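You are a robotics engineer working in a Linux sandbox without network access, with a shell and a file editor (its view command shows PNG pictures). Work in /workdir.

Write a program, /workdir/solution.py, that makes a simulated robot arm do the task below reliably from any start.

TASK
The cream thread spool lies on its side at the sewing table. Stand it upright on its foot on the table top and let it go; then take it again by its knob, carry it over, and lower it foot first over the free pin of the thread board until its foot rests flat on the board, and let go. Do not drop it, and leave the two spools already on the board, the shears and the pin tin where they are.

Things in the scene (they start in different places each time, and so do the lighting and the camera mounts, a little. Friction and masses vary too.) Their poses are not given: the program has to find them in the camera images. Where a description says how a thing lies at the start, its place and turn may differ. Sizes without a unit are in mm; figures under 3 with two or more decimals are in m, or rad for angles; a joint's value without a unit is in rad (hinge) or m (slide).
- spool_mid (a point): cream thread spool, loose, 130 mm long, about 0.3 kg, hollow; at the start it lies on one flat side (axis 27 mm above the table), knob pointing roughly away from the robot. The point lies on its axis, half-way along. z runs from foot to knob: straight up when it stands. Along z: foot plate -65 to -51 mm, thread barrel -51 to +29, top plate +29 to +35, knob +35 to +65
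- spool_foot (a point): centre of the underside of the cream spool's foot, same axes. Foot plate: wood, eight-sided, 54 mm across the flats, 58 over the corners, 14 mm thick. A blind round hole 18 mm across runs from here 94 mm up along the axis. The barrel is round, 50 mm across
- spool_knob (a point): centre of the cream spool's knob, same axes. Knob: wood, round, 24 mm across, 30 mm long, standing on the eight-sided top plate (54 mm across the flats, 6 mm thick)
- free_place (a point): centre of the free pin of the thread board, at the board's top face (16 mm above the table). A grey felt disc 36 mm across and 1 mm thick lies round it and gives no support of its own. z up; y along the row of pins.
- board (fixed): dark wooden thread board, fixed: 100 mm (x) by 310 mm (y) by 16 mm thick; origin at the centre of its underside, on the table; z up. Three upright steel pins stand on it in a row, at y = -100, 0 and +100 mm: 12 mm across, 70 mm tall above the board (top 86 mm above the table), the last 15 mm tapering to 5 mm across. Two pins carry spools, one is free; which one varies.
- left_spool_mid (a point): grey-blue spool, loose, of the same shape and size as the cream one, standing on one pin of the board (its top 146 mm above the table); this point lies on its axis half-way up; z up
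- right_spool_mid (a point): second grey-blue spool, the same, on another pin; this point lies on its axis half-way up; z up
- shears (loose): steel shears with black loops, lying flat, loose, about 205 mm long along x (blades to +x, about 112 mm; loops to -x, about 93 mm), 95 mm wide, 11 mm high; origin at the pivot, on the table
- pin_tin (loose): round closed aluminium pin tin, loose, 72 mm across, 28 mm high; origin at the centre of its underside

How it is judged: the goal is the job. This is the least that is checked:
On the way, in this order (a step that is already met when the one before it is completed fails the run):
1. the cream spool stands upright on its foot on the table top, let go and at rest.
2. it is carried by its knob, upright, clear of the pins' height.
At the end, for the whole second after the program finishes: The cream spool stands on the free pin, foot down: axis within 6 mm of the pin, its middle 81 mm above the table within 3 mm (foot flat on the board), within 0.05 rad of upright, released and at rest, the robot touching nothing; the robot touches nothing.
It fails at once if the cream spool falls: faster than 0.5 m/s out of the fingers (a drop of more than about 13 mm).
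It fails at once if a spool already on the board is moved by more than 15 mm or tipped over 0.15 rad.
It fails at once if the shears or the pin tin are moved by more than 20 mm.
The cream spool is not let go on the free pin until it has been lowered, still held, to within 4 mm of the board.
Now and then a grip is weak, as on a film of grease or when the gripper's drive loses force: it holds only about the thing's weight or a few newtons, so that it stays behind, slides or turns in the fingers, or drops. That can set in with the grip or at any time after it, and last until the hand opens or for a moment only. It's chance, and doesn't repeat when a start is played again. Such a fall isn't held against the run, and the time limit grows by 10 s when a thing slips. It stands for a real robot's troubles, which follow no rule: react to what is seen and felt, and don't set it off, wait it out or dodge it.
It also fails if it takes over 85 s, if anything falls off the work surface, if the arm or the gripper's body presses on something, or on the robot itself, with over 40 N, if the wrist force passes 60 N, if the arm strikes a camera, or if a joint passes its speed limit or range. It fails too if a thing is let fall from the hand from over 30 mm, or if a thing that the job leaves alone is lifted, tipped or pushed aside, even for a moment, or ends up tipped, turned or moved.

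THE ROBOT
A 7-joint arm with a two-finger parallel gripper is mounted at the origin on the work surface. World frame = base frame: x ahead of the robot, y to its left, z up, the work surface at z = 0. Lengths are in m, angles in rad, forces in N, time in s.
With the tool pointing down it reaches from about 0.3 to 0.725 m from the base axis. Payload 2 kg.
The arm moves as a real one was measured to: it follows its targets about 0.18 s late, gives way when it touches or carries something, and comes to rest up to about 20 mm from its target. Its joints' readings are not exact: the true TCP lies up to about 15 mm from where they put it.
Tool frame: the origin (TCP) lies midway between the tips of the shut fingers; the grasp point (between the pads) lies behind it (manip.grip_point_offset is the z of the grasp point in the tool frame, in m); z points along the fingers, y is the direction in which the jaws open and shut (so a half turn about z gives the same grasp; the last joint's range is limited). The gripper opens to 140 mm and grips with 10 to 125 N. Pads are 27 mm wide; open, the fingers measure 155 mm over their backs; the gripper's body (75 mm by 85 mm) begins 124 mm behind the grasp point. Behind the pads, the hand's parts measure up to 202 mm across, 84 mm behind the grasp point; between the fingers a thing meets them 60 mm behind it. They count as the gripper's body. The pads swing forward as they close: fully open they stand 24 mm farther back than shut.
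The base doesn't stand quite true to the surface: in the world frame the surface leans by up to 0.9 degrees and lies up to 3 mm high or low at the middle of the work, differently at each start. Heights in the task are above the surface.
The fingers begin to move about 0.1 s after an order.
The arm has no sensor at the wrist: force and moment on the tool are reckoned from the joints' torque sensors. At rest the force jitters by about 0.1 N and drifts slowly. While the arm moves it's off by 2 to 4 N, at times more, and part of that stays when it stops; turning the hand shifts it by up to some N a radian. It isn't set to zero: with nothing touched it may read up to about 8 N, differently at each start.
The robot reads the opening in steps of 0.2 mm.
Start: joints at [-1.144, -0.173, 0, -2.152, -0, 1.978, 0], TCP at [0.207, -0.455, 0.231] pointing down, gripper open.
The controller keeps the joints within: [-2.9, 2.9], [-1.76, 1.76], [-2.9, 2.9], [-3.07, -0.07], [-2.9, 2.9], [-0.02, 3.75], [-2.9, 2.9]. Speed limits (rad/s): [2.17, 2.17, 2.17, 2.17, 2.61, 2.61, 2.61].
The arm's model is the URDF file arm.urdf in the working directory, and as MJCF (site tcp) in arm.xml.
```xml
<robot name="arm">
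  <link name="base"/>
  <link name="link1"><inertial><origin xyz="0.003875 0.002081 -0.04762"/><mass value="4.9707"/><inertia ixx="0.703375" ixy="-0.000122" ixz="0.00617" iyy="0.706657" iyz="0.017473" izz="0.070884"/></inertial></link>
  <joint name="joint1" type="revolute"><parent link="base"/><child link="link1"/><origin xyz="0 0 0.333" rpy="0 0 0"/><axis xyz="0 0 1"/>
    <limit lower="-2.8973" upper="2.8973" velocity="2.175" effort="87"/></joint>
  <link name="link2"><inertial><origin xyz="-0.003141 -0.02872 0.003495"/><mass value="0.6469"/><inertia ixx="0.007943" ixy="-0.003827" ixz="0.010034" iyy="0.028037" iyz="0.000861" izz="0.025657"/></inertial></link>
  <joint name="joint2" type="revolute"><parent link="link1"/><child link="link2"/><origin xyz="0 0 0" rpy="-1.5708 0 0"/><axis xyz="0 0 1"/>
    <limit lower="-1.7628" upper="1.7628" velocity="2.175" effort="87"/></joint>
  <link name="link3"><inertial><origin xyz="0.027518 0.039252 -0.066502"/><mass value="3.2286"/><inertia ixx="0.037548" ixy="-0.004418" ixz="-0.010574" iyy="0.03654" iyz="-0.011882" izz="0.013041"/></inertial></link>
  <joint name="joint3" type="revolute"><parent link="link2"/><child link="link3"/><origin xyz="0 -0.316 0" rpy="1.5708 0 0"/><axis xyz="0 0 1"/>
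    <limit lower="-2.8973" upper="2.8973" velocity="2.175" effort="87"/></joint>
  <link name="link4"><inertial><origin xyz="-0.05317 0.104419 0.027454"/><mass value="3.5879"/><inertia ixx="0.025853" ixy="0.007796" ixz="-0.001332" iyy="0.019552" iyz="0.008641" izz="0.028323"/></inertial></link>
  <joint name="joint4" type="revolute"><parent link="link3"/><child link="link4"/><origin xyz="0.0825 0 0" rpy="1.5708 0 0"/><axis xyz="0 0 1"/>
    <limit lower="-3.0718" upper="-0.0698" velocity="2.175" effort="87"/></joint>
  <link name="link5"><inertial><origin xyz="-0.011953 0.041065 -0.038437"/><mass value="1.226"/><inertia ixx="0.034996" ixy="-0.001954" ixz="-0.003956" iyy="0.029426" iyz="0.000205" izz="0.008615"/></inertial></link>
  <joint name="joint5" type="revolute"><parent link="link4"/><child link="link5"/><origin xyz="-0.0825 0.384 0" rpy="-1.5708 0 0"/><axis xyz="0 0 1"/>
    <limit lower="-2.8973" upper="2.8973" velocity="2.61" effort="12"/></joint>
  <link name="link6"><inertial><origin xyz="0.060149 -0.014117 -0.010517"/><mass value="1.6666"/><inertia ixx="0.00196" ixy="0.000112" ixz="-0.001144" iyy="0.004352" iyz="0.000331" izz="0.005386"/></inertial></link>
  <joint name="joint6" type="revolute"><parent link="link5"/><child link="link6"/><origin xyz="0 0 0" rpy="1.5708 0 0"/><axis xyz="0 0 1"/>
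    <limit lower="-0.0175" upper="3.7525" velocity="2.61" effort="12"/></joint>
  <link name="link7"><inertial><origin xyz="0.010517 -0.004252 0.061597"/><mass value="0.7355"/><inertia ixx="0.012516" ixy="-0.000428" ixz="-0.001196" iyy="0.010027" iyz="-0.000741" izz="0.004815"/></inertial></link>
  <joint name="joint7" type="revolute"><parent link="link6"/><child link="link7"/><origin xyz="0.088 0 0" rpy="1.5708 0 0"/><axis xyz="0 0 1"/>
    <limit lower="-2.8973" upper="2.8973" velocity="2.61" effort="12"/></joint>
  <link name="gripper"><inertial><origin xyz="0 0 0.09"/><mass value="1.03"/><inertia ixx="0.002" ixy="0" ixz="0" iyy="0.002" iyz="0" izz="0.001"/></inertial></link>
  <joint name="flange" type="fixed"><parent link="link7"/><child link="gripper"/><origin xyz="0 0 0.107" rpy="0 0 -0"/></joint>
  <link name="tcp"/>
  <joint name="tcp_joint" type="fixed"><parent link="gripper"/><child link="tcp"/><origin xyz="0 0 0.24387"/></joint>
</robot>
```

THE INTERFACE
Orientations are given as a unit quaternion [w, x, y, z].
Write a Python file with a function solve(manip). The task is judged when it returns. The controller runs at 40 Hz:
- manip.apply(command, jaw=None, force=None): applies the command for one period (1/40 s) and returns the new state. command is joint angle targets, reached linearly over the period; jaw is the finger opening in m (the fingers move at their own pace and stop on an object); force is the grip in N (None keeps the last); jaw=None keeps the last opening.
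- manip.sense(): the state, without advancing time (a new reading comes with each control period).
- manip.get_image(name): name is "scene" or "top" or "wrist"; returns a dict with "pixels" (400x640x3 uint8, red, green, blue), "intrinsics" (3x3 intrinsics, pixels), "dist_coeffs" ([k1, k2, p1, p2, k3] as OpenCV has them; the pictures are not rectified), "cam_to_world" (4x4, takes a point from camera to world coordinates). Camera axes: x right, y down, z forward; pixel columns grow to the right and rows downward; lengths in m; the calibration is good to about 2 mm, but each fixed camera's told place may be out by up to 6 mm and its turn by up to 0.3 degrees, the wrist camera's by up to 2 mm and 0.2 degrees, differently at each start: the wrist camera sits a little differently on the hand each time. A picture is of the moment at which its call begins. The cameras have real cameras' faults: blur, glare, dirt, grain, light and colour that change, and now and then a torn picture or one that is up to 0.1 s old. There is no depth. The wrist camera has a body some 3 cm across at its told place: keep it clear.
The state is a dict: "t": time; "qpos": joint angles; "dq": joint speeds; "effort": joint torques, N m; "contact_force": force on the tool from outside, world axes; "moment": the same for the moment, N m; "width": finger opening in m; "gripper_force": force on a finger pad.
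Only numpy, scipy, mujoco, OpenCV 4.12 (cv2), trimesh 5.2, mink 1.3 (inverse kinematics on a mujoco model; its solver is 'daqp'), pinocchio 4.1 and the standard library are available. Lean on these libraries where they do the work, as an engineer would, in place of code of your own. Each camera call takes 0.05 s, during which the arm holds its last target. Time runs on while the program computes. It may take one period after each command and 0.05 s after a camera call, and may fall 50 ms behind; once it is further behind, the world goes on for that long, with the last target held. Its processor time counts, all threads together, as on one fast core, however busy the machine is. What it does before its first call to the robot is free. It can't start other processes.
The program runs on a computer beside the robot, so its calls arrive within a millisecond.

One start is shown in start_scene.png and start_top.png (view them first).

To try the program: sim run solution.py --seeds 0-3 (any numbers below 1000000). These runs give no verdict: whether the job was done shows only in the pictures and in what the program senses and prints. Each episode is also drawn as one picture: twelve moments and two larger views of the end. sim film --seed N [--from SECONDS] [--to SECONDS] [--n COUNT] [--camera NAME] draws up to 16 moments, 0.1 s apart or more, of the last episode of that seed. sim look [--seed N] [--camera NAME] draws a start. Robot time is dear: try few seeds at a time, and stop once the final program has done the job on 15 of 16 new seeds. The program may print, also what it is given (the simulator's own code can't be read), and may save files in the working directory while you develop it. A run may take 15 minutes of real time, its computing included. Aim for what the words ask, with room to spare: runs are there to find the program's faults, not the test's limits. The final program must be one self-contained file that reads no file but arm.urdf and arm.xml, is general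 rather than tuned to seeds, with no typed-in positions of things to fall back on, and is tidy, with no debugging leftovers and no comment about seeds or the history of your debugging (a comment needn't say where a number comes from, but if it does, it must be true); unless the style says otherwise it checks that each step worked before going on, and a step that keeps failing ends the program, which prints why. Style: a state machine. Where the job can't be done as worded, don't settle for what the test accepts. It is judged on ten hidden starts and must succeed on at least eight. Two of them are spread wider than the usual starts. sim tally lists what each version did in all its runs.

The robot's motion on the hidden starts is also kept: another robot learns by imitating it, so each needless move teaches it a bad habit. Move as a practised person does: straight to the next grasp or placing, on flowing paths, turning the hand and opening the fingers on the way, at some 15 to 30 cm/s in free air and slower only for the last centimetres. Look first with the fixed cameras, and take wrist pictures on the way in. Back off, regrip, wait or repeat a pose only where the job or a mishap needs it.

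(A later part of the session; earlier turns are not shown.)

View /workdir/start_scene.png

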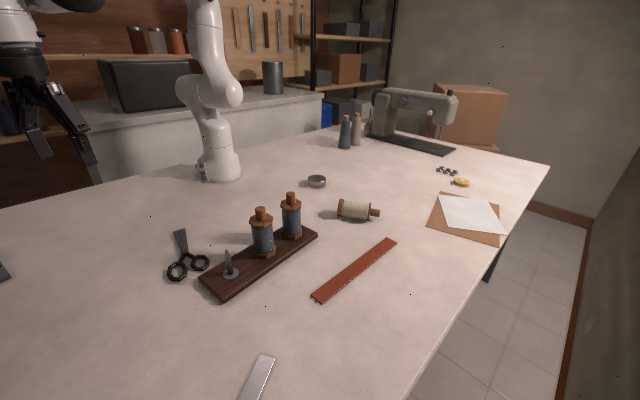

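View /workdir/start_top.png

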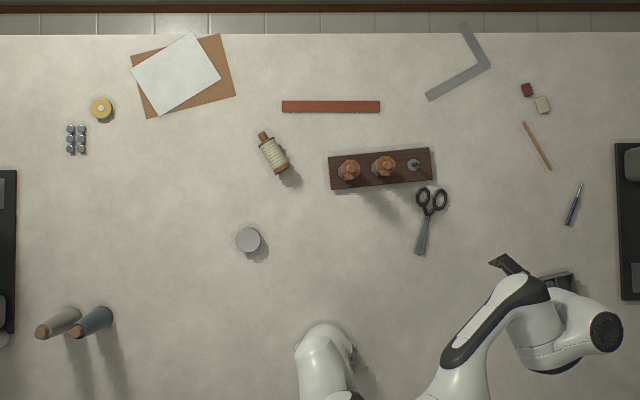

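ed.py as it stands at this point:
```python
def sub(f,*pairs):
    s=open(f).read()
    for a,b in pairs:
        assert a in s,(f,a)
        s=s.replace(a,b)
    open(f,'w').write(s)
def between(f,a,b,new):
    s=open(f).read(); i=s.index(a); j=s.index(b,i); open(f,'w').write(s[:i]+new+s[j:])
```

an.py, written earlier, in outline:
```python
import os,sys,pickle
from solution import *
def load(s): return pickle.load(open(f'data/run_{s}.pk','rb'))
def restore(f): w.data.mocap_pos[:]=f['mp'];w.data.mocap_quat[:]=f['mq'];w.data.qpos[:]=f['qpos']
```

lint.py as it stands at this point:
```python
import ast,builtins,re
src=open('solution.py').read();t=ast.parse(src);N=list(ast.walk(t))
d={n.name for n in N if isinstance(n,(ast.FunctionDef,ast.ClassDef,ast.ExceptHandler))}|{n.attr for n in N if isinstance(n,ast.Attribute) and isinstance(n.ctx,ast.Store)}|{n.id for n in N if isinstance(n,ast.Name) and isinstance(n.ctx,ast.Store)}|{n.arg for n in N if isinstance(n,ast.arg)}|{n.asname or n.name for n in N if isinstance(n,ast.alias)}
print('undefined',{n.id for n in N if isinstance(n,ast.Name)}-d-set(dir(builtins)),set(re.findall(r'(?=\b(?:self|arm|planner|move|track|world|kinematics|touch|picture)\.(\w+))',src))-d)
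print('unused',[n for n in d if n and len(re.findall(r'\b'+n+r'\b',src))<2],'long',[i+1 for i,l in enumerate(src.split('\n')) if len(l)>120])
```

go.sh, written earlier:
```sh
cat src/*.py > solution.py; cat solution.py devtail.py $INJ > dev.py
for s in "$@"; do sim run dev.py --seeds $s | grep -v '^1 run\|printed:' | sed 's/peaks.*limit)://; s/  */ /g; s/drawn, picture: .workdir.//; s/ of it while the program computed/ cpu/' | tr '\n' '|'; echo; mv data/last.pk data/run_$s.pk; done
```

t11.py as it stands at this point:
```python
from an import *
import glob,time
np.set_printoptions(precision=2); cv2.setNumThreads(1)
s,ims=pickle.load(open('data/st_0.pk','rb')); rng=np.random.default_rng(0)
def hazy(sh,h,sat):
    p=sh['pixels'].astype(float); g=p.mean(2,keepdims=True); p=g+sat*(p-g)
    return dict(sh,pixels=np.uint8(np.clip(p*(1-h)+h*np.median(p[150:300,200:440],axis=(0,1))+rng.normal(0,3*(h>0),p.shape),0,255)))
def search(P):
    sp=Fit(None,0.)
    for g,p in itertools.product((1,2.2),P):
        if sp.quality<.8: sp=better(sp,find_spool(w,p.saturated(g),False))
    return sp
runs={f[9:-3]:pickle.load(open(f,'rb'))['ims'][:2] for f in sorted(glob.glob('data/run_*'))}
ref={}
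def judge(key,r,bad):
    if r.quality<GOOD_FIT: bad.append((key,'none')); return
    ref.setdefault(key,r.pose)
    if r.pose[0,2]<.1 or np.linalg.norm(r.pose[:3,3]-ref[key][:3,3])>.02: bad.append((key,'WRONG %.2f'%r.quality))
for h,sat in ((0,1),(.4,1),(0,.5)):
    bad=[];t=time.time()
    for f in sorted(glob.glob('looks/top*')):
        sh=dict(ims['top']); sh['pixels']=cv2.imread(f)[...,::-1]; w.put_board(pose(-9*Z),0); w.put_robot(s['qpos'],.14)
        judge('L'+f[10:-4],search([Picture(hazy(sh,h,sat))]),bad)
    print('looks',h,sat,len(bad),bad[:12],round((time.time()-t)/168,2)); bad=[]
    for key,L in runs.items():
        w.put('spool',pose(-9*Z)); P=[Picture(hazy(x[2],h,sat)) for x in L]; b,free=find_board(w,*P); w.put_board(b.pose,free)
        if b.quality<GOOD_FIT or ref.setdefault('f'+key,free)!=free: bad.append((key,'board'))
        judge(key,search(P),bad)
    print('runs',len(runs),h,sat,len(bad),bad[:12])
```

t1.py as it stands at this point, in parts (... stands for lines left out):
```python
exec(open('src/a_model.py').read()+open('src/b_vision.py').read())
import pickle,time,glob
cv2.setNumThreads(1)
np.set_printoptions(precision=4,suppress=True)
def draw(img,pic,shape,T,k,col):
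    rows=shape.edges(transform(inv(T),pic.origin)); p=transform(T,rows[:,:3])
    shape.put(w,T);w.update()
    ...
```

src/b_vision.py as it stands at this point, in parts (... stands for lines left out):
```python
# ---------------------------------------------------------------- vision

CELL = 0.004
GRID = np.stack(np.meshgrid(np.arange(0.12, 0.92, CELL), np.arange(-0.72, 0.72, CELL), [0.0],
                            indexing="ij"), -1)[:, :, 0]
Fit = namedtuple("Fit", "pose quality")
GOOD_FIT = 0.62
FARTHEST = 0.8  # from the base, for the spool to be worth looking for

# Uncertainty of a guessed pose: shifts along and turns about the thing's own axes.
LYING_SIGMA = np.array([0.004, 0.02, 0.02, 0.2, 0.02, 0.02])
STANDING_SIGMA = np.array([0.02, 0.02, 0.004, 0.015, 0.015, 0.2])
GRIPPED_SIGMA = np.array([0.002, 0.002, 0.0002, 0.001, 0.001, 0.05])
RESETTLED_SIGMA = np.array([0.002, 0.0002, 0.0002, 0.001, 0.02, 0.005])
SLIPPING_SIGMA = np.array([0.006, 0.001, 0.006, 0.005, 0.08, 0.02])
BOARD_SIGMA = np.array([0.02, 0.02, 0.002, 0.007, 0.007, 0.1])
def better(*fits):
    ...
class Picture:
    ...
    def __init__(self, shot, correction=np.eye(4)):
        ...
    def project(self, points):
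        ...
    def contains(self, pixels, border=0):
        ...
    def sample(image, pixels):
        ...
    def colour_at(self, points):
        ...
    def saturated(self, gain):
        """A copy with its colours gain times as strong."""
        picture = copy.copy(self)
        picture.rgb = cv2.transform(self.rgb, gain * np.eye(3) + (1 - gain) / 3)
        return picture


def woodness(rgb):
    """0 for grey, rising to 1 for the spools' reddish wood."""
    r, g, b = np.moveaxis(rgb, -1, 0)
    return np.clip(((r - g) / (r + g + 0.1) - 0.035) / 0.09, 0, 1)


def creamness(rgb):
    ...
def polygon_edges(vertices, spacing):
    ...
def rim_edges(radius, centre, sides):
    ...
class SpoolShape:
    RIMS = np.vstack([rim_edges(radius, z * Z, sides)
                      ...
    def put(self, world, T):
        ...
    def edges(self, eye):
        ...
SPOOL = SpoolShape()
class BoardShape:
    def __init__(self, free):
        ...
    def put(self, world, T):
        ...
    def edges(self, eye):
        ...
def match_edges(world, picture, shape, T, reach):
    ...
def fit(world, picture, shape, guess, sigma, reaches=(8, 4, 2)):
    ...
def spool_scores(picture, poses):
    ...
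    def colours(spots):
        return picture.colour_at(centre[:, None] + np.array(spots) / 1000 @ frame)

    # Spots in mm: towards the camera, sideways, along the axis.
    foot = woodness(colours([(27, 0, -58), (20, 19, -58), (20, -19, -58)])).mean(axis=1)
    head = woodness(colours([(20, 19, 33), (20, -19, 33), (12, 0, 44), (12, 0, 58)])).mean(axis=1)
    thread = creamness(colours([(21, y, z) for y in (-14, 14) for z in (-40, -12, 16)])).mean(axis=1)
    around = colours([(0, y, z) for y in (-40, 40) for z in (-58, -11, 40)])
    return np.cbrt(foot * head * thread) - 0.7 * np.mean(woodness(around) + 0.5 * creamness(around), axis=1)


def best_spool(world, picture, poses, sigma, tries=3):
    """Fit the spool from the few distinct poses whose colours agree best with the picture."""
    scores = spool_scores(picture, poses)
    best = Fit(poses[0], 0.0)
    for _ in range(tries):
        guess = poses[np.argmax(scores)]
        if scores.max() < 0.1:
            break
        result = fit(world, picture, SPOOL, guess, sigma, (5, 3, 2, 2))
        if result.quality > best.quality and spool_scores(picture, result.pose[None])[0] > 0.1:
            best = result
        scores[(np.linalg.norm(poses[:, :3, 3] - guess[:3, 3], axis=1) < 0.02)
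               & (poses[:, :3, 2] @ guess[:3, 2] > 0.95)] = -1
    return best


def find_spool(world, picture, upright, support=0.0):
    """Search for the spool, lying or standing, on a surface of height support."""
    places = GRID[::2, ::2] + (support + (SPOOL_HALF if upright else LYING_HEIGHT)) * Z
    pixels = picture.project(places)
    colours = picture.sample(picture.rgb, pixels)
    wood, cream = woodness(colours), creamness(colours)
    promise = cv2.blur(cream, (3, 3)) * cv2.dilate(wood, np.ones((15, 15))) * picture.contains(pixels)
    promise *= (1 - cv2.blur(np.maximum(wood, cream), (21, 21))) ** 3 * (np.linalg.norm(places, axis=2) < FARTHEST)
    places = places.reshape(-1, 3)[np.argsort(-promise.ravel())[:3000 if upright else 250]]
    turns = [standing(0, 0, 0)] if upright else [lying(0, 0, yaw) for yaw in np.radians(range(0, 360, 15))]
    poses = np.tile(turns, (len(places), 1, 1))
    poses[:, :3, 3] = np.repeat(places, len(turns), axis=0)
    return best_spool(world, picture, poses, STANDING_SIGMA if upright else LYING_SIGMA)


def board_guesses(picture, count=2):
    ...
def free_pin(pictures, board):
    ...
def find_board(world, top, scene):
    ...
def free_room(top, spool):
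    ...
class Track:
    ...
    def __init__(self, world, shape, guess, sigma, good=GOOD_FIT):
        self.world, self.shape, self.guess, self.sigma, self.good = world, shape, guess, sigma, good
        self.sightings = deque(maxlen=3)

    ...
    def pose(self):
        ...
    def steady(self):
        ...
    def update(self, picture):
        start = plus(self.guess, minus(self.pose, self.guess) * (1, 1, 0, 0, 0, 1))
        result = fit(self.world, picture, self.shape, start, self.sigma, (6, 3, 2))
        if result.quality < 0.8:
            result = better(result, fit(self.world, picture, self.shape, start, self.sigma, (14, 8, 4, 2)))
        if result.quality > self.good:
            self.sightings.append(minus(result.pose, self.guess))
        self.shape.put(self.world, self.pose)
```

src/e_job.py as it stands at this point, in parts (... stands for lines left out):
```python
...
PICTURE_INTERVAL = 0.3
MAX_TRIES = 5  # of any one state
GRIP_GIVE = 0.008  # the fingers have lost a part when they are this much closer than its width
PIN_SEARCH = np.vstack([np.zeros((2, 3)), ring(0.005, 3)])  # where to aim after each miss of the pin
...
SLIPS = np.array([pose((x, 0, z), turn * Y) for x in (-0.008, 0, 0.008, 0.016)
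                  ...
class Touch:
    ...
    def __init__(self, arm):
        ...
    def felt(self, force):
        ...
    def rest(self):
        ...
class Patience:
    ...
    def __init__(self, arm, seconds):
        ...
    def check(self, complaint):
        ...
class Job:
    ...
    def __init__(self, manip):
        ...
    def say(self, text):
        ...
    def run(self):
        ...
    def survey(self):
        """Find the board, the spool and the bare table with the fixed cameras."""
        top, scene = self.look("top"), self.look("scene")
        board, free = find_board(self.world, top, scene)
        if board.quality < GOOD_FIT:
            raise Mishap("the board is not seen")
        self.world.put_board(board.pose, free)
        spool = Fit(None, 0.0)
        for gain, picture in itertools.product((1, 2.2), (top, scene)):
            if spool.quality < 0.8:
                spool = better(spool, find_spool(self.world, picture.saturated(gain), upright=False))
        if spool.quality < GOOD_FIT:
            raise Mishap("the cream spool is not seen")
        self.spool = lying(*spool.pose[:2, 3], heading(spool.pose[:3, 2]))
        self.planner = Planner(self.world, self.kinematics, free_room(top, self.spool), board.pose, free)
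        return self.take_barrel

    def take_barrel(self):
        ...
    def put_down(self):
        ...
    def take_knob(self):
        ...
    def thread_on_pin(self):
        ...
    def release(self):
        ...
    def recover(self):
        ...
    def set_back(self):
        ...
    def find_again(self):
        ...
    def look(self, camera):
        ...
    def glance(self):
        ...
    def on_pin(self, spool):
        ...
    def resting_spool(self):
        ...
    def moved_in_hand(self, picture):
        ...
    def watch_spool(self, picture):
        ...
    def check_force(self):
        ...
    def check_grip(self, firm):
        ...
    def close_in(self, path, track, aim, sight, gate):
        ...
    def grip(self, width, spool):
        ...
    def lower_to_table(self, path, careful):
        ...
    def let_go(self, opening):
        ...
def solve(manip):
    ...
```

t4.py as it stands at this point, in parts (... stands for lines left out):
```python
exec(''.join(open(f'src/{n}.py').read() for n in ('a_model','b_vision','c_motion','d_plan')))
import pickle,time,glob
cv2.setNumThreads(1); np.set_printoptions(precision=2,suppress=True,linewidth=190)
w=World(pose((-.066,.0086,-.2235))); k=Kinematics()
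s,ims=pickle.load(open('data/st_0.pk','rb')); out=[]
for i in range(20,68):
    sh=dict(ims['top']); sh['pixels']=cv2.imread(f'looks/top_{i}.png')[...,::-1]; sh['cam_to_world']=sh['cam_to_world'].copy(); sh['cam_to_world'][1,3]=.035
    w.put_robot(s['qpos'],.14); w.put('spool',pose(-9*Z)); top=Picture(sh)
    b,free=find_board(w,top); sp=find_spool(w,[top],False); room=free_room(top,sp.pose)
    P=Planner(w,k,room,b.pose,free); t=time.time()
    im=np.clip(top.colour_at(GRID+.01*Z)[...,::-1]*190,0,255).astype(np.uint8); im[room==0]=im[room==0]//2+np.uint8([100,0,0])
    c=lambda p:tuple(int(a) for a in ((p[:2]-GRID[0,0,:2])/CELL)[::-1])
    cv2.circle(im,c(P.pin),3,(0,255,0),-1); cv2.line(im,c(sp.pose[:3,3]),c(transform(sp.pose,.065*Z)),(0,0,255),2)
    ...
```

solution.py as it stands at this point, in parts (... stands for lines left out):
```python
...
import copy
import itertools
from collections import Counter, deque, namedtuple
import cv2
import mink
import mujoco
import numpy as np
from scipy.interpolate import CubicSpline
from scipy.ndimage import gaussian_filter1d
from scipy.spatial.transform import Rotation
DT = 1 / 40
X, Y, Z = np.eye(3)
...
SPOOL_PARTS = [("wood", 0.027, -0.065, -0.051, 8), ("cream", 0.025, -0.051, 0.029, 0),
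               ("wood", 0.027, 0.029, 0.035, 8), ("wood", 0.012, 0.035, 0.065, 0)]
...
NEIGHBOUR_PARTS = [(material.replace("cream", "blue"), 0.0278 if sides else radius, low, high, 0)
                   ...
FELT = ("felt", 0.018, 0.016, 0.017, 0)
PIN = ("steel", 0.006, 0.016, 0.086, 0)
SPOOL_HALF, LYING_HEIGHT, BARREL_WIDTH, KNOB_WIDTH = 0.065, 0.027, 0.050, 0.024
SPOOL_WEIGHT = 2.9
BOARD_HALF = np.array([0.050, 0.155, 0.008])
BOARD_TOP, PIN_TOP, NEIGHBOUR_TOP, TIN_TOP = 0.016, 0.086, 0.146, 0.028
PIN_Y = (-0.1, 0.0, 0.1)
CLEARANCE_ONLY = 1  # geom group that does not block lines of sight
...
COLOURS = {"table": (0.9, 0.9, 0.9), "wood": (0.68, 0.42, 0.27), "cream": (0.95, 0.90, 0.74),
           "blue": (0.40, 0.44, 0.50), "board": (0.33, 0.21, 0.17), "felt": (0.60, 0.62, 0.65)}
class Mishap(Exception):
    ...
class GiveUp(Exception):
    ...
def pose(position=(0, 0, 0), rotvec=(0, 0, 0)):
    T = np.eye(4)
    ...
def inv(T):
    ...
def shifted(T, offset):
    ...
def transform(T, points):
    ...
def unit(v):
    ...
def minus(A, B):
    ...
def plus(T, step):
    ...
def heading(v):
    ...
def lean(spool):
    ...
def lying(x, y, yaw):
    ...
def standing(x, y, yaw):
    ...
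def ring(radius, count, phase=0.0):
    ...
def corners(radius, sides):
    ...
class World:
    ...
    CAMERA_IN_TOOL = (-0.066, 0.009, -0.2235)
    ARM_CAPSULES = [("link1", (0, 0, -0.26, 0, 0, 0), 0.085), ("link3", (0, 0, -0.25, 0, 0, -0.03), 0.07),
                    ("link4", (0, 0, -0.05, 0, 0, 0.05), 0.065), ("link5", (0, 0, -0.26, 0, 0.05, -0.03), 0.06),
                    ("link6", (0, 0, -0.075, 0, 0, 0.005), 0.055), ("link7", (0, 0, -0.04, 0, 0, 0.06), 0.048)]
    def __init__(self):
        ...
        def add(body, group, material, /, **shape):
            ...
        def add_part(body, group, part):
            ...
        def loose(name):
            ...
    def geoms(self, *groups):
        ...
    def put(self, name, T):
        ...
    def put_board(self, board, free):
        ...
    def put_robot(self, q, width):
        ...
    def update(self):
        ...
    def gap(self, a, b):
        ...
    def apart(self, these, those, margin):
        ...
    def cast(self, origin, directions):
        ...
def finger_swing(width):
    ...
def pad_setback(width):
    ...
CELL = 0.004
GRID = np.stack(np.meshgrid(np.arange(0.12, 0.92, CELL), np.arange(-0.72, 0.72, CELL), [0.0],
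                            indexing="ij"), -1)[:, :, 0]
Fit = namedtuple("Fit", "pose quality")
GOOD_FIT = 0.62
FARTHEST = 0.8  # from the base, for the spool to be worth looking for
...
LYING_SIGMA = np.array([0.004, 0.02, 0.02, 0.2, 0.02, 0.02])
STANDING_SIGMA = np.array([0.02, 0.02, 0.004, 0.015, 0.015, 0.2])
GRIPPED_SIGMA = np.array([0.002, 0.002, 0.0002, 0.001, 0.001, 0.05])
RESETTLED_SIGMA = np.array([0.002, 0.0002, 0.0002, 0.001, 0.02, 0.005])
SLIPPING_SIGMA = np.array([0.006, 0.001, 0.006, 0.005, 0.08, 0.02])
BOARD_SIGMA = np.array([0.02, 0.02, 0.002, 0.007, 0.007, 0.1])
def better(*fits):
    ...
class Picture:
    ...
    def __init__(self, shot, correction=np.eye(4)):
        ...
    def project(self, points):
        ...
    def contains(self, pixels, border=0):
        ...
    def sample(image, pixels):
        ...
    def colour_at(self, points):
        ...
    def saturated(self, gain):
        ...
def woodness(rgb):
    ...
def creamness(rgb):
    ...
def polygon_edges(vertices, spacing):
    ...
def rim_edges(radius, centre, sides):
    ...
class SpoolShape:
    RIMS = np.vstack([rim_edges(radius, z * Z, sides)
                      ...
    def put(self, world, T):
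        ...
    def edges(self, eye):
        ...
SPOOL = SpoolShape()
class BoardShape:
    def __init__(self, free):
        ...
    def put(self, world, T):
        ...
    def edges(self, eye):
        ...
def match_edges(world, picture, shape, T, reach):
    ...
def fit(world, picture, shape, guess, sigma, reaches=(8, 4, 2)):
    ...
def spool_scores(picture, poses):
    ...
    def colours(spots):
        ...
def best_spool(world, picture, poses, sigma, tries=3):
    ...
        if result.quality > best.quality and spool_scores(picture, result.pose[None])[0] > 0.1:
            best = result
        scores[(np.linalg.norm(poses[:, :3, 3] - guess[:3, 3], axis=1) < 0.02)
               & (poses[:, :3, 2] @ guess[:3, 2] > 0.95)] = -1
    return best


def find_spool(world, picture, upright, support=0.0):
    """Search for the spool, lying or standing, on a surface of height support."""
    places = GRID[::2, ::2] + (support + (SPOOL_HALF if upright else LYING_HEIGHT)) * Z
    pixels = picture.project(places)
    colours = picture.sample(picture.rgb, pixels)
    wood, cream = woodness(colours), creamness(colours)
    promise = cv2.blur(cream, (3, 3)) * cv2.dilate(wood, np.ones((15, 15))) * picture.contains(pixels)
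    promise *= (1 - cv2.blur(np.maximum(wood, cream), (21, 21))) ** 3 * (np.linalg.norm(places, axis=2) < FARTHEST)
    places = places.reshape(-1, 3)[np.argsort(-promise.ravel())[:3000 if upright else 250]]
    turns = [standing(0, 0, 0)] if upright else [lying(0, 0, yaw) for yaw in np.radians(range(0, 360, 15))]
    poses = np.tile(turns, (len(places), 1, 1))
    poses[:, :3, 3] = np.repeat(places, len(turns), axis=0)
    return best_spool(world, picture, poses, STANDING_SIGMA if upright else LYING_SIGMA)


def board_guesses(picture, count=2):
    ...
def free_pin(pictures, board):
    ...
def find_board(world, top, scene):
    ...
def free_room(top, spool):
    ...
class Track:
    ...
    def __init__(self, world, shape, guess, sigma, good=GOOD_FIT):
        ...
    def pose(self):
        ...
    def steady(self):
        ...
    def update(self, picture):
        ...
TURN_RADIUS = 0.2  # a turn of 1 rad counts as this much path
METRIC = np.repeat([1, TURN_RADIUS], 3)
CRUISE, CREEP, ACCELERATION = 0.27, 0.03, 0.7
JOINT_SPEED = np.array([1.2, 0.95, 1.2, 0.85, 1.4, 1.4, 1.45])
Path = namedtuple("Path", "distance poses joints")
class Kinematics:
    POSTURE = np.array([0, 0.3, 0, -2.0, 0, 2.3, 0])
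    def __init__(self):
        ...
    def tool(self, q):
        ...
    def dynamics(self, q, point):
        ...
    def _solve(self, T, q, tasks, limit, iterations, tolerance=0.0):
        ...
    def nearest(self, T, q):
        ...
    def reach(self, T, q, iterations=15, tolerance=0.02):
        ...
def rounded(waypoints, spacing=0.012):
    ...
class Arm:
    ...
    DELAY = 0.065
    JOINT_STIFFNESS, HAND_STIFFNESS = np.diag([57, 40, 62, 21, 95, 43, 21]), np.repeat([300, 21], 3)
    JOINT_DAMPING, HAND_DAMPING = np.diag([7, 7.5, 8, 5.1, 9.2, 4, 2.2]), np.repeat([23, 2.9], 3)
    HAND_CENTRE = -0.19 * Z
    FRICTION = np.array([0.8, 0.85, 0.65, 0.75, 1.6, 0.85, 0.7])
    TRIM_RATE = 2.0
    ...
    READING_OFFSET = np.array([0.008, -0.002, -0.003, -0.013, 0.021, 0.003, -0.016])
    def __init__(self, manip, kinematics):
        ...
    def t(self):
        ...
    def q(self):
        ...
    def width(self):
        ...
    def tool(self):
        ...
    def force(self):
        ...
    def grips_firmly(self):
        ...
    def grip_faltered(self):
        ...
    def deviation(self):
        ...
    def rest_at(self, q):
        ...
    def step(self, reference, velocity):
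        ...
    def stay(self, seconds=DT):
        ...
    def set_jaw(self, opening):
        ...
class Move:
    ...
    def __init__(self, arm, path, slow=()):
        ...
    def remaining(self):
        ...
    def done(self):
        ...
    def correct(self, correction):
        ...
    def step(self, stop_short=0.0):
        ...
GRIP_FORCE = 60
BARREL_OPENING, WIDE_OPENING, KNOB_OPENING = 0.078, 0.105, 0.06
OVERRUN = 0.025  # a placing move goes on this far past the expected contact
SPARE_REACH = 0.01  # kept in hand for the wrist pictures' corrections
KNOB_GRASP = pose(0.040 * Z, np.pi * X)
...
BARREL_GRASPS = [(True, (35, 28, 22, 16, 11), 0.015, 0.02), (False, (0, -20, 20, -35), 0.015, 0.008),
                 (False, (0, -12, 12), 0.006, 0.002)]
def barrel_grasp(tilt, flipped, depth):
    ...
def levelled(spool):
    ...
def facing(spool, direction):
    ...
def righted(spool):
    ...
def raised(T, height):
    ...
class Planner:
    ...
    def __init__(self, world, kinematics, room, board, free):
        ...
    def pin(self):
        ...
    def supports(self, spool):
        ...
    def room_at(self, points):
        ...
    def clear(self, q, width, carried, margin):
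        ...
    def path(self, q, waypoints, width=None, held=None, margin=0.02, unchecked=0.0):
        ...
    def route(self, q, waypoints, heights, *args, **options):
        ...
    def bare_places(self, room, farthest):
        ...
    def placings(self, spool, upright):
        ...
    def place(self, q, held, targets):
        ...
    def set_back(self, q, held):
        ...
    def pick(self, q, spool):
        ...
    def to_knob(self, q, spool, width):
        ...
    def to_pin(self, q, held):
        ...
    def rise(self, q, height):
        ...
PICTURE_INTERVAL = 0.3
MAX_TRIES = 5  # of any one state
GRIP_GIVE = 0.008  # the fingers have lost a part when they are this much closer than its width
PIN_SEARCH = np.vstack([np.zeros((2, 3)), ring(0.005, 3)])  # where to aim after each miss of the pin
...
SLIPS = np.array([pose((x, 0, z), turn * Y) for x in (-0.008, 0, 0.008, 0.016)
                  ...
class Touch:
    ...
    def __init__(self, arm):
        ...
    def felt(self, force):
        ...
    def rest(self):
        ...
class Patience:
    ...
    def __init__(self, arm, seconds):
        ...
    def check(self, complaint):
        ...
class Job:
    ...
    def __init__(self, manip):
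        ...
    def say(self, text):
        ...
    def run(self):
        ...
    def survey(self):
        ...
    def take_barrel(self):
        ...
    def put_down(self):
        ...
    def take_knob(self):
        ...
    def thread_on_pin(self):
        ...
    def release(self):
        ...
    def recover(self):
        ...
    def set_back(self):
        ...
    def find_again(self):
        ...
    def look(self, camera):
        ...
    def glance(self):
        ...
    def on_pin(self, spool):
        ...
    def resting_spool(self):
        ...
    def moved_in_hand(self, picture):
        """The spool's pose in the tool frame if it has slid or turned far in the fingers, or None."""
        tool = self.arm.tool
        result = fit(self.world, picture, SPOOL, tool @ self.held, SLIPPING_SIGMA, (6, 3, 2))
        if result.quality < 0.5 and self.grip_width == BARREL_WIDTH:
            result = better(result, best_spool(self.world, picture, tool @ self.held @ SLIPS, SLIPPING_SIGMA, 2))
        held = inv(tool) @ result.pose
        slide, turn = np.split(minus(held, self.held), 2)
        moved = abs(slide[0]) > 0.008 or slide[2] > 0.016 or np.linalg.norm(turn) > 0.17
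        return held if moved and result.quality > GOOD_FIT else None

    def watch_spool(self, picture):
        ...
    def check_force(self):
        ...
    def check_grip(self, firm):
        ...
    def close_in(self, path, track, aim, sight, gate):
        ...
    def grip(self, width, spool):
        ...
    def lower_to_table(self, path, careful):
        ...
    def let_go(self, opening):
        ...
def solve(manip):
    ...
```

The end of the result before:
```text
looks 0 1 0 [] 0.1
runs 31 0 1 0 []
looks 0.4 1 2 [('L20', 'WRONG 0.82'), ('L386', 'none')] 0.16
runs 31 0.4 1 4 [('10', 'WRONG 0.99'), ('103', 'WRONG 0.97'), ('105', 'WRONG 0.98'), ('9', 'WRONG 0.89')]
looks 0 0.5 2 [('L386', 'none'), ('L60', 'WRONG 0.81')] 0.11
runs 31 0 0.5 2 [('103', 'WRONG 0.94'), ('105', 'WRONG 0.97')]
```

```bash
cd /workdir && sed -i "s/bad.append((key,'WRONG %.2f'%r.quality))/bad.append((key,'WRONG %.2f'%r.quality,(r.pose-ref[key])[:3,3]*1e3,round(float(r.pose[:3,2]@ref[key][:3,2]),2)))/" t11.py && python t11.py
```

```text
looks 0 1 0 [] 0.08
runs 31 0 1 0 []
looks 0.4 1 2 [('L20', 'WRONG 0.82', array([-16.68, -15.33,   0.39]), -1.0), ('L386', 'none')] 0.12
runs 31 0.4 1 4 [('10', 'WRONG 0.99', array([-158.77,  573.7 ,   -0.79]), -0.71), ('103', 'WRONG 0.97', array([  0.68, -21.63,  -1.46]), 1.0), ('105', 'WRONG 0.98', array([-18.98,  -7.42,   1.74]), 1.0), ('9', 'WRONG 0.89', array([-367.79, -294.44,    1.93]), -0.97)]
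looks 0 0.5 2 [('L386', 'none'), ('L60', 'WRONG 0.81', array([-18.13, -13.04,   1.05]), -1.0)] 0.12
runs 31 0 0.5 2 [('103', 'WRONG 0.94', array([  1.78, -22.97,  -0.77]), 1.0), ('105', 'WRONG 0.97', array([-18.81,  -7.38,   1.73]), 1.0)]
```

```bash
cd /workdir && cat > t13.py <<'E'
exec(open('t11.py').read().split('ref={}')[0])
out=[]
for key in ('10','9','103','105'):
    L=runs[key]; im=[x[2]['pixels'][...,::-1].copy() for x in L]
    for h in (0,.4):
        w.put('spool',pose(-9*Z)); P=[Picture(hazy(x[2],h,1)) for x in L]; b,free=find_board(w,*P); w.put_board(b.pose,free)
        for g in (1,2.2):
            for i,p in enumerate(P):
                r=find_spool(w,p.saturated(g),False); print(key,h,g,i,'q%.2f'%r.quality,'s%.2f'%spool_scores(p.saturated(g),r.pose[None])[0],r.pose[:3,3]*1e3,r.pose[:3,2])
                if r.quality>.6: cv2.circle(im[i],tuple(map(int,p.project(r.pose[:3,3]))),20,(0,255,0))
    out.append(np.hstack(im))
cv2.imwrite('m.png',np.vstack(out[:2]))
E
python t13.py
```

```text
10 0 1 0 q1.00 s0.83 [ 489.32 -291.31   25.44] [ 1.   -0.06 -0.01]
10 0 1 1 q0.92 s0.93 [ 490.26 -288.16   25.07] [ 1.   -0.06  0.  ]
10 0 2.2 0 q0.98 s0.98 [ 489.3  -290.96   25.31] [ 1.   -0.06 -0.01]
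10 0 2.2 1 q0.93 s0.98 [ 490.3  -287.5    24.92] [ 1.   -0.06  0.  ]
10 0.4 1 0 q0.26 s0.23 [760.28  73.14  27.15] [-0.17  0.99  0.  ]
10 0.4 1 1 q0.92 s0.29 [ 491.03 -287.97   25.37] [ 1.   -0.06  0.  ]
10 0.4 2.2 0 q0.96 s0.88 [ 489.38 -291.12   25.6 ] [ 1.   -0.06 -0.01]
10 0.4 2.2 1 q0.94 s0.81 [ 489.41 -288.13   24.96] [ 1.   -0.06  0.  ]
9 0 1 0 q0.91 s0.56 [640.76 135.02  25.46] [1. 0. 0.]
9 0 1 1 q0.99 s0.86 [629.25 136.59  25.29] [ 1.   -0.02 -0.  ]
9 0 2.2 0 q0.92 s0.62 [640.86 135.01  25.28] [1.   0.01 0.  ]
9 0 2.2 1 q0.99 s0.84 [628.85 137.    25.17] [ 1.   -0.02 -0.  ]
9 0.4 1 0 q0.19 s0.28 [778.89  -7.52  27.06] [ 0.22 -0.98  0.  ]
9 0.4 1 1 q0.86 s0.18 [ 272.33 -159.18   27.47] [-0.97  0.26 -0.  ]
9 0.4 2.2 0 q0.90 s0.56 [640.88 134.96  25.24] [1.   0.01 0.  ]
9 0.4 2.2 1 q0.97 s0.81 [628.33 138.01  24.17] [ 1.   -0.02 -0.  ]
103 0 1 0 q0.99 s0.65 [572.16 135.14  25.29] [ 0.97 -0.23  0.01]
103 0 1 1 q0.95 s0.89 [573.48 112.72  24.5 ] [ 0.97 -0.24  0.01]
103 0 2.2 0 q0.36 s0.38 [785.28 218.35  27.07] [-0.18 -0.98  0.01]
103 0 2.2 1 q0.97 s0.84 [571.74 114.94  23.03] [ 0.97 -0.24  0.01]
103 0.4 1 0 q0.25 s0.38 [759.49 128.32  27.06] [-0.09 -1.    0.  ]
103 0.4 1 1 q0.98 s0.32 [572.72 113.7   23.53] [ 0.97 -0.24  0.01]
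103 0.4 2.2 0 q0.99 s0.71 [572.15 135.17  25.48] [ 0.97 -0.23  0.01]
103 0.4 2.2 1 q0.97 s0.88 [573.28 112.84  24.5 ] [ 0.97 -0.24  0.01]
105 0 1 0 q1.00 s0.86 [ 553.78 -180.57   25.7 ] [0.98 0.21 0.  ]
105 0 1 1 q0.98 s1.00 [ 535.15 -187.98   27.67] [ 0.98  0.22 -0.01]
105 0 2.2 0 q1.00 s0.98 [ 553.85 -180.48   25.55] [0.98 0.21 0.  ]
105 0 2.2 1 q0.97 s0.96 [ 534.9  -187.78   27.69] [ 0.98  0.22 -0.01]
105 0.4 1 0 q0.23 s0.32 [734.56 -65.16  27.1 ] [ 0.13  0.99 -0.  ]
105 0.4 1 1 q0.96 s0.31 [ 534.71 -187.76   27.35] [ 0.98  0.22 -0.01]
105 0.4 2.2 0 q0.99 s0.90 [ 553.76 -180.68   25.84] [0.98 0.21 0.  ]
105 0.4 2.2 1 q0.95 s0.93 [ 535.65 -187.46   27.31] [ 0.98  0.22 -0.01]
```

```bash
cd /workdir && python - <<'E'
from ed import *
sub('src/b_vision.py',('''def best_spool(world, picture, poses, sigma, tries=3):
    """Fit the spool from the few distinct poses whose colours agree best with the picture."""''','''def best_spool(world, picture, poses, sigma, tries, least_score):
    """Fit the spool from the few distinct poses whose colours agree best with the picture."""'''),
('if scores.max() < 0.1:','if scores.max() < 0.1 or best.quality > SURE_FIT:'),
('result.pose[None])[0] > 0.1:','result.pose[None])[0] > least_score:'),
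('GOOD_FIT = 0.62\n','GOOD_FIT, SURE_FIT = 0.62, 0.88\n'),
('upright, support=0.0):','upright, support=0.0, tries=3, least_score=0.1):'),
('3000 if upright else 250','3000 if upright else 80 * tries'),
('STANDING_SIGMA if upright else LYING_SIGMA)\n','STANDING_SIGMA if upright else LYING_SIGMA, tries, least_score)\n'))
sub('src/e_job.py',('''        for gain, picture in itertools.product((1, 2.2), (top, scene)):
            if spool.quality < 0.8:
                spool = better(spool, find_spool(self.world, picture.saturated(gain), upright=False))
''','''        for picture in (top, top.saturated(2.2), scene, scene.saturated(2.2)):
            spool = better(spool, find_spool(self.world, picture, upright=False, tries=7, least_score=0.25))
            if spool.quality > SURE_FIT:
                break
'''))
sub('t11.py',('for g,p in itertools.product((1,2.2),P)','for p,g in itertools.product(P,(1,2.2))'),('<.8:','<SURE_FIT:'),('(g),False)','(g),False,0,7,.25)'))
E
bash go.sh; python t11.py; python an.py 2013 f 0 7
```

```text
looks 0 1 1 [('L60', 'WRONG 0.85', array([0., 0., 0.]), 1.0)] 0.1
runs 31 0 1 0 []
looks 0.4 1 2 [('L386', 'none'), ('L60', 'WRONG 0.83', array([18.79, 12.72, -0.74]), -1.0)] 0.19
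runs 31 0.4 1 0 []
looks 0 0.5 3 [('L386', 'none'), ('L411', 'none'), ('L60', 'WRONG 0.82', array([18.5 , 12.57, -1.06]), -1.0)] 0.15
runs 31 0 0.5 0 []
0.00 top 0 q0.99 [ 493.7 -300.8    0. ] [ 0.2  0.1 57.3]
0.05 scene 0 q0.98 [ 495.9 -297.7    0.6] [ 0.   0.  57.3]
0.00 top None q1.00 [483.2 305.2  25.5] [27.6 50.2 -0.4] | hand [-563.5 -560.6  216.6] [-33.7 -46.3   1.6]
0.00 top None q0.70 [472.4 285.7  26.7] [-28.1 -49.9   0.5] | hand [-550.5 -542.6  215. ] [33.2 46.7 -1.7]
0.00 top None q0.24 [862.6 301.9  27.2] [-53.4 -20.7   0.1] | hand [-399.1 -902.5  220.1] [-4.  57.1 -1.2]
3.24 wrist None q0.00 [483.2 305.2  27. ] [27.6 50.2  0. ] | hand [158.1 -92.3  -0.7] [ 44.6 -22.2 -28.3]
3.24 wrist None q0.00 [483.2 305.2  27. ] [27.6 50.2  0. ] | hand [158.1 -92.3  -0.7] [ 44.6 -22.2 -28.3]
3.54 wrist None q0.90 [480.9 310.   27. ] [27.3 50.4 -0.3] | hand [111.7 -42.1   5. ] [ 46.9 -12.7 -30.4]
3.87 wrist None q0.36 [481.7 308.4  21. ] [27.8 50.1  0.7] | hand [54.1 -5.4 16.4] [ 46.7  -2.6 -33.1]
3.87 wrist None q0.26 [482.3 308.5  17.4] [28.5 49.7  1.1] | hand [56.4 -5.  19.2] [ 46.6  -1.8 -33.3]
4.19 wrist None q0.47 [481.8 309.1  31.2] [27.6 50.2 -0. ] | hand [14.2  1.6 -9.9] [ 46.5   0.5 -33.5]
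4.19 wrist None q0.47 [481.9 309.2  31.2] [27.6 50.2  0. ] | hand [14.2  1.7 -9.9] [ 46.5   0.5 -33.5]
4.52 wrist None q0.45 [482.1 309.3  29.7] [27.3 50.4  0. ] | hand [ 11.3   2.6 -14.1] [ 46.5   0.3 -33.5]
4.52 wrist None q0.43 [482.  309.2  29.7] [27.3 50.4  0. ] | hand [ 11.3   2.6 -14.1] [ 46.5   0.3 -33.5]
4.84 wrist None q0.45 [482.  309.3  31.5] [27.3 50.4  0.2] | hand [ 10.    1.8 -16.6] [ 46.4   0.2 -33.6]
4.84 wrist None q0.43 [482.  309.3  31.5] [27.3 50.4  0.2] | hand [ 10.    1.8 -16.6] [ 46.4   0.2 -33.6]
5.17 wrist None q0.41 [481.9 309.1  30.5] [27.6 50.2 -0.1] | hand [  9.9   1.8 -14.3] [ 46.7   0.5 -33.2]
5.17 wrist None q0.39 [481.9 309.1  30.4] [27.6 50.2 -0. ] | hand [  9.9   1.8 -14.2] [ 46.7   0.5 -33.2]
5.47 wrist None q0.40 [481.8 309.2  30.4] [27.5 50.3 -0. ] | hand [  9.8   1.6 -14. ] [ 46.8   0.3 -33.1]
5.47 wrist None q0.39 [481.8 309.2  30.4] [27.5 50.2 -0.1] | hand [  9.7   1.5 -14. ] [ 46.8   0.4 -33.1]
5.79 wrist None q0.46 [481.8 309.   29.9] [27.7 50.1  0. ] | hand [  9.9   1.4 -13.4] [ 46.7   0.5 -33.1]
5.79 wrist None q0.47 [481.8 309.   29.9] [27.8 50.1  0. ] | hand [  9.8   1.4 -13.5] [ 46.7   0.6 -33.1]
6.09 wrist None q0.49 [481.6 309.1  29.9] [28.  50.  -0.3] | hand [  9.9   1.1 -13.3] [ 46.9   0.8 -32.9]
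6.09 wrist None q0.50 [481.7 309.1  29.8] [28.  50.  -0.2] | hand [  9.9   1.2 -13.2] [ 46.9   0.7 -32.9]
6.42 wrist None q0.43 [481.8 309.2  30.6] [27.9 50.1  0. ] | hand [  9.6   1.2 -13.8] [ 46.8   0.7 -33.1]
6.42 wrist None q0.39 [481.8 309.2  30.6] [27.8 50.1  0. ] | hand [  9.6   1.3 -13.9] [ 46.8   0.6 -33.1]
6.72 wrist None q0.42 [482.  309.2  30. ] [27.5 50.3  0.1] | hand [ 10.1   1.4 -13.5] [ 46.7   0.2 -33.2]
6.72 wrist None q0.39 [481.9 309.2  30.2] [27.6 50.2  0.1] | hand [  9.9   1.3 -13.7] [ 46.7   0.3 -33.2]
```

```bash
cd /workdir && python - <<'E'
import cv2,numpy as np
cv2.imwrite('m.png',np.hstack([cv2.imread(f'looks/top_{i}.png') for i in (60,386,411)]))
E
cat > t13.py <<'E'
exec(open('t11.py').read().split('runs=')[0])
import solution
of=solution.fit
def ff(w,p,*a):
    r=of(w,p,*a); print('  q%.2f s%.2f'%(r.quality,spool_scores(p,r.pose[None])[0]),r.pose[:3,3]*1e3,r.pose[:3,2]); return r
solution.fit=ff
for n in (60,386):
  sh=dict(ims['top']); sh['pixels']=cv2.imread(f'looks/top_{n}.png')[...,::-1]; w.put_board(pose(-9*Z),0); w.put_robot(s['qpos'],.14); print(n); search([Picture(sh)])
E
python t13.py
```

View /workdir/m.png

```text
60
  q0.81 s0.64 [557.37 304.93  25.19] [ 0.8  0.6 -0. ]
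  q0.81 s0.42 [539.29 291.9   26.26] [-0.8  -0.6   0.01]
  q0.78 s0.41 [538.97 292.88  26.43] [-0.79 -0.62  0.01]
  q0.81 s0.64 [557.29 304.97  25.14] [ 0.8  0.6 -0. ]
  q0.36 s-0.05 [532.   313.64  27.14] [-0.99  0.1   0.  ]
  q0.81 s0.41 [539.33 291.96  26.07] [-0.8  -0.59  0.01]
  q0.23 s0.16 [ 589.52 -126.34   27.28] [ 0.68 -0.73 -0.  ]
  q0.80 s0.97 [557.33 305.25  24.79] [ 0.8  0.6 -0. ]
  q0.83 s0.70 [538.73 292.23  26.2 ] [-0.79 -0.62  0.01]
  q0.85 s0.69 [538.81 292.48  26.05] [-0.8  -0.61  0.01]
  q0.80 s0.97 [557.43 304.74  24.88] [ 0.8   0.61 -0.  ]
  q0.82 s0.70 [538.67 292.62  26.11] [-0.79 -0.62  0.01]
  q0.66 s0.78 [538.91 288.25  26.75] [-0.74 -0.67  0.  ]
  q0.83 s0.97 [557.45 305.38  24.95] [ 0.8  0.6 -0. ]
386
  q0.20 s0.31 [573.75 210.17  27.04] [-0.22 -0.97 -0.  ]
  q0.17 s0.32 [523.02 235.86  26.81] [-0.38 -0.92  0.  ]
  q0.33 s0.25 [742.63 306.86  27.35] [-0.32  0.95  0.01]
  q0.26 s0.09 [527.8  270.32  27.27] [0.4  0.92 0.  ]
  q0.20 s0.17 [565.58 254.3   27.36] [ 0.21 -0.98  0.  ]
  q0.22 s0.30 [733.33 332.63  26.69] [-0.37  0.93 -0.  ]
  q0.26 s0.12 [733.08 304.31  27.18] [ 0.25 -0.97 -0.  ]
  q0.94 s0.79 [ 594.73 -244.68   24.72] [ 0.99 -0.15  0.  ]
```

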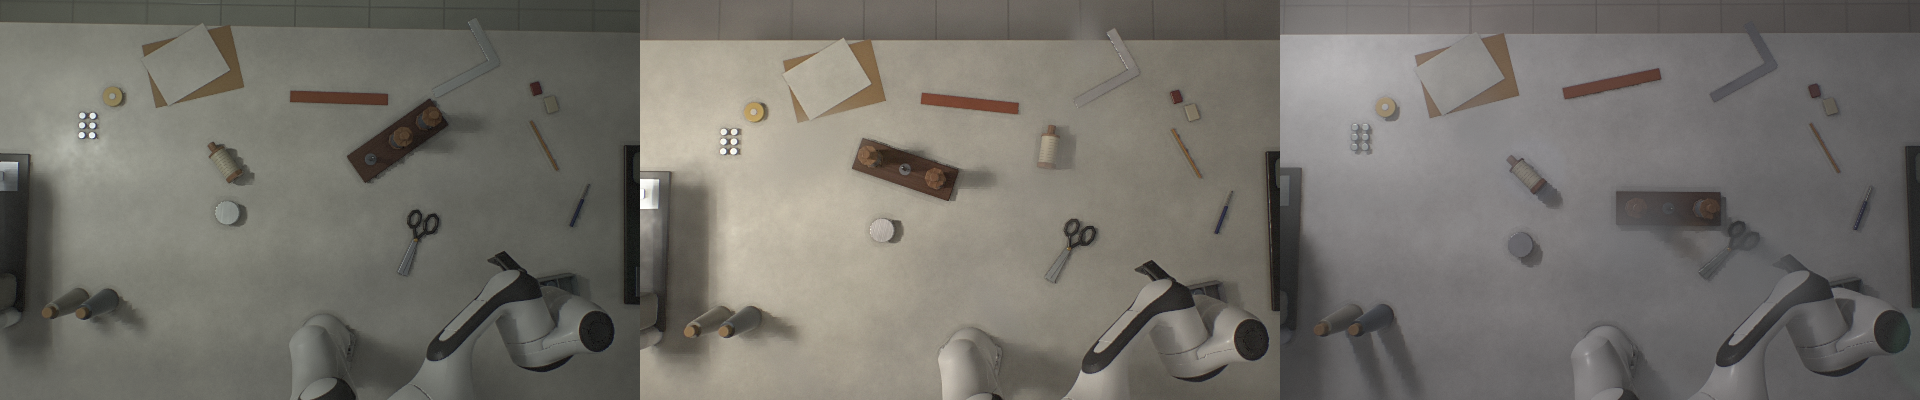

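```bash
cd /workdir && python - <<'E'
from ed import *
between('src/b_vision.py','def best_spool','def find_spool','''def best_spool(world, picture, poses, sigma, tries, least_score):
    """Fit the spool from the few distinct poses whose colours agree best with the picture."""
    scores = spool_scores(picture, poses)
    best, best_merit = Fit(poses[0], 0.0), 0.0
    for _ in range(tries):
        guess = poses[np.argmax(scores)]
        if scores.max() < 0.1 or best.quality > SURE_FIT:
            break
        result = fit(world, picture, SPOOL, guess, sigma, (5, 3, 2, 2))
        # The edges fit nearly as well end for end; the colours tell the two apart.
        score = spool_scores(picture, result.pose[None])[0]
        if score > least_score and (merit := result.quality + 0.5 * score) > best_merit:
            best, best_merit = result, merit
        scores[(np.linalg.norm(poses[:, :3, 3] - guess[:3, 3], axis=1) < 0.02)
               & (poses[:, :3, 2] @ guess[:3, 2] > 0.95)] = -1
    return best


''')
sub('src/e_job.py',('''            result = better(result, best_spool(self.world, picture, tool @ self.held @ SLIPS, SLIPPING_SIGMA, 2))
''','''            slips = tool @ self.held @ SLIPS
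            result = better(result, best_spool(self.world, picture, slips, SLIPPING_SIGMA, tries=2, least_score=0.1))
'''))
E
bash go.sh; grep -n "def find_spool" -B4 solution.py; python t11.py
cat > t14.py <<'E'
from an import *
np.set_printoptions(precision=2)
for seed in (2013,2012,2014,2015,2001):
  L=load(seed)
  for gam in (1,.7,.5):
    qs=[];seen=set()
    for f in L['fits']:
        nm,s,im=L['ims'][f['im']]
        if nm!='wrist' or (f['im'],f['free']) in seen or f['q']==0: continue
        seen.add((f['im'],f['free']))
        p=Picture(im,k.tool(f['qpos'])@inv(k.tool(s['qpos']))); p.rgb=p.rgb**gam; restore(f)
        qs.append(fit(w,p,shape(f),f['guess'],f['sigma'],f['reaches']).quality)
    print(seed,gam,'%.2f'%np.mean(qs),np.array(qs))
E
python t14.py
```

```text
457-               & (poses[:, :3, 2] @ guess[:3, 2] > 0.95)] = -1
458-    return best
459-
460-
461:def find_spool(world, picture, upright, support=0.0, tries=3, least_score=0.1):
looks 0 1 0 [] 0.1
runs 31 0 1 0 []
looks 0.4 1 1 [('L386', 'none')] 0.15
runs 31 0.4 1 0 []
looks 0 0.5 2 [('L386', 'none'), ('L411', 'none')] 0.14
runs 31 0 0.5 0 []
2013 1 0.45 [0.9  0.36 0.47 0.45 0.45 0.41 0.4  0.46 0.49 0.43 0.42 0.12]
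2013 0.7 0.59 [0.79 0.52 0.63 0.67 0.54 0.6  0.61 0.63 0.61 0.66 0.62 0.15]
2013 0.5 0.60 [0.79 0.36 0.62 0.64 0.58 0.68 0.67 0.68 0.65 0.67 0.66 0.21]
Traceback (most recent call last):
  File "/workdir/t14.py", line 4, in <module>
    L=load(seed)
  File "/workdir/an.py", line 5, in load
    def load(s): return pickle.load(open(f'data/run_{s}.pk','rb'))
                                    ~~~~^^^^^^^^^^^^^^^^^^^^^^^^^
FileNotFoundError: [Errno 2] No such file or directory: 'data/run_2012.pk'
```

```bash
cd /workdir && cat > t14.py <<'E'
from an import *
import glob
np.set_printoptions(precision=2)
for fn in sorted(glob.glob('data/run_*')):
  L=pickle.load(open(fn,'rb')); R=[];seen=set();D=[];bl=[]
  for f in L['fits']:
        nm,s,im=L['ims'][f['im']]
        if nm!='wrist' or (f['im'],f['free']) in seen or f['q']<.3: continue
        seen.add((f['im'],f['free'])); r=[]
        for gam in (1,.7):
            p=Picture(im,k.tool(f['qpos'])@inv(k.tool(s['qpos']))); 
            if gam==1: bl.append(np.percentile(p.rgb[::4,::4],10))
            p.rgb=p.rgb**gam; restore(f)
            r.append(fit(w,p,shape(f),f['guess'],f['sigma'],f['reaches']))
        R.append([x.quality for x in r]); D.append(np.linalg.norm(minus(r[0].pose,r[1].pose)[:3])*1e3)
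  if R: print(fn[9:-3],'black %.3f'%np.median(bl),np.mean(R,0),np.percentile(R,15,axis=0),'%.1f'%np.median(D))
E
python t14.py
```

```text
0 black 0.050 [0.83 0.82] [0.73 0.7 ] 1.2
1 black 0.000 [0.68 0.7 ] [0.53 0.56] 2.0
10 black 0.000 [0.79 0.77] [0.68 0.66] 1.2
100 black 0.000 [0.81 0.79] [0.75 0.74] 1.0
101 black 0.000 [0.76 0.76] [0.69 0.66] 1.2
102 black 0.000 [0.74 0.77] [0.61 0.66] 2.0
103 black 0.000 [0.82 0.8 ] [0.75 0.72] 1.1
104 black 0.000 [0.77 0.77] [0.67 0.64] 1.2
105 black 0.000 [0.84 0.81] [0.7  0.69] 1.0
106 black 0.000 [0.72 0.73] [0.62 0.64] 1.2
107 black 0.000 [0.87 0.84] [0.84 0.77] 1.3
11 black 0.000 [0.78 0.77] [0.69 0.68] 0.9
12 black 0.000 [0.73 0.72] [0.67 0.64] 1.5
13 black 0.000 [0.79 0.78] [0.73 0.71] 1.5
2 black 0.000 [0.84 0.83] [0.77 0.77] 1.0
2010 black 0.000 [0.78 0.77] [0.6  0.62] 1.2
2013 black 0.000 [0.47 0.6 ] [0.41 0.53] 2.2
22 black 0.000 [0.74 0.71] [0.66 0.6 ] 2.5
3 black 0.000 [0.75 0.76] [0.65 0.62] 3.0
36 black 0.000 [0.75 0.77] [0.6  0.68] 1.8
38 black 0.000 [0.66 0.71] [0.45 0.62] 1.2
39 black 0.000 [0.77 0.77] [0.64 0.67] 1.4
4 black 0.000 [0.75 0.75] [0.64 0.64] 1.7
47 black 0.000 [0.81 0.78] [0.69 0.68] 0.9
5 black 0.000 [0.66 0.65] [0.48 0.55] 2.1
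6 black 0.000 [0.8  0.77] [0.72 0.71] 1.2
63 black 0.000 [0.83 0.81] [0.71 0.72] 1.0
7 black 0.000 [0.83 0.82] [0.75 0.71] 1.0
8 black 0.000 [0.81 0.81] [0.74 0.72] 1.5
9 black 0.000 [0.75 0.75] [0.65 0.67] 0.6
```

```bash
cd /workdir && python - <<'E'
from ed import *
sub('src/b_vision.py',('''        return picture

''','''        return picture

    def lightened(self):
        """A copy that shows more of what lies in deep shade."""
        picture = copy.copy(self)
        picture.rgb = cv2.sqrt(self.rgb)
        return picture

'''),
('GOOD_FIT, SURE_FIT = 0.62, 0.88','FAIR_FIT, GOOD_FIT, SURE_FIT = 0.44, 0.62, 0.88'),
('self.sightings = deque(maxlen=3)','self.sightings, self.doubts = deque(maxlen=3), 0'),
('''        if result.quality > self.good:
''','''        if 0 < result.quality < self.good:
            result = better(result, fit(self.world, picture.lightened(), self.shape, start, self.sigma, (6, 3, 2)))
        # Where the light allows nothing better, fair fits count once they keep coming.
        self.doubts = self.doubts + 1 if FAIR_FIT < result.quality <= self.good else 0
        if result.quality > self.good or (self.doubts > 2 and not self.steady):
'''))
E
bash go.sh 2013 2011 2010; python lint.py
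```

```bash
cd /workdir && (python t10.py n 1; python t10.py any 2) 2>&1 | tail -20 | cut -c1-200
```

```text
seed 2013: ran (17.57 s, 0.15 s cpu)| {'wrist_N': 5.37, 'joint_speed': 0.65}| 0.0 s survey| 0.0 s take_barrel| 4.8 s put_down| 8.0 s put down with its middle at 65 mm| 8.3 s take_knob| 10.3 s thread_on_pin| 15.2 s the foot met the board +0.7 mm from the height seen| 15.2 s release| Done: the cream spool stands on the free pin.|seed 2013 pics/film_74_2013.png|
seed 2011: ran (16.27 s, 0.12 s cpu)| {'wrist_N': 5.48, 'joint_speed': 0.66}| 0.0 s survey| 0.0 s take_barrel| 4.1 s put_down| 7.3 s put down with its middle at 65 mm| 7.7 s take_knob| 9.8 s thread_on_pin| 13.8 s the foot met the board -1.2 mm from the height seen| 13.8 s release| Done: the cream spool stands on the free pin.|seed 2011 pics/film_75_2011.png|
seed 2010: ran (16.68 s, 0.08 s cpu)| {'wrist_N': 5.62, 'joint_speed': 0.68}| 0.0 s survey| 0.0 s take_barrel| 3.6 s put_down| 7.2 s put down with its middle at 62 mm| 7.5 s take_knob| 9.8 s thread_on_pin| 14.3 s the foot met the board -0.9 mm from the height seen| 14.3 s release| Done: the cream spool stands on the free pin.|seed 2010 pics/film_76_2010.png|
undefined set() {'xml'}
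unused [] long []
```

```text
Counter({'(np.True_, 35)': 95, '(np.True_, 28)': 13, '(np.True_, 16)': 6, '(np.True_, 22)': 5, '(np.True_, 11)': 1}) [0.1 0.2 0.6]
the free pin is out of re [ 41.1 -20.4] 179.0 0.35 [57.4 18.3  1.6] 0
the free pin is out of re [42.4  8.4] -179.0 0.32 [ 39.7 -39.6   1.6] 1
Counter({'(np.True_, 35)': 89, '(np.True_, 28)': 17, '(np.True_, 22)': 8, '(np.True_, 16)': 3, 'the free pin is out of re': 2, '(np.True_, 11)': 1}) [0.1 1.1 1.4]
```

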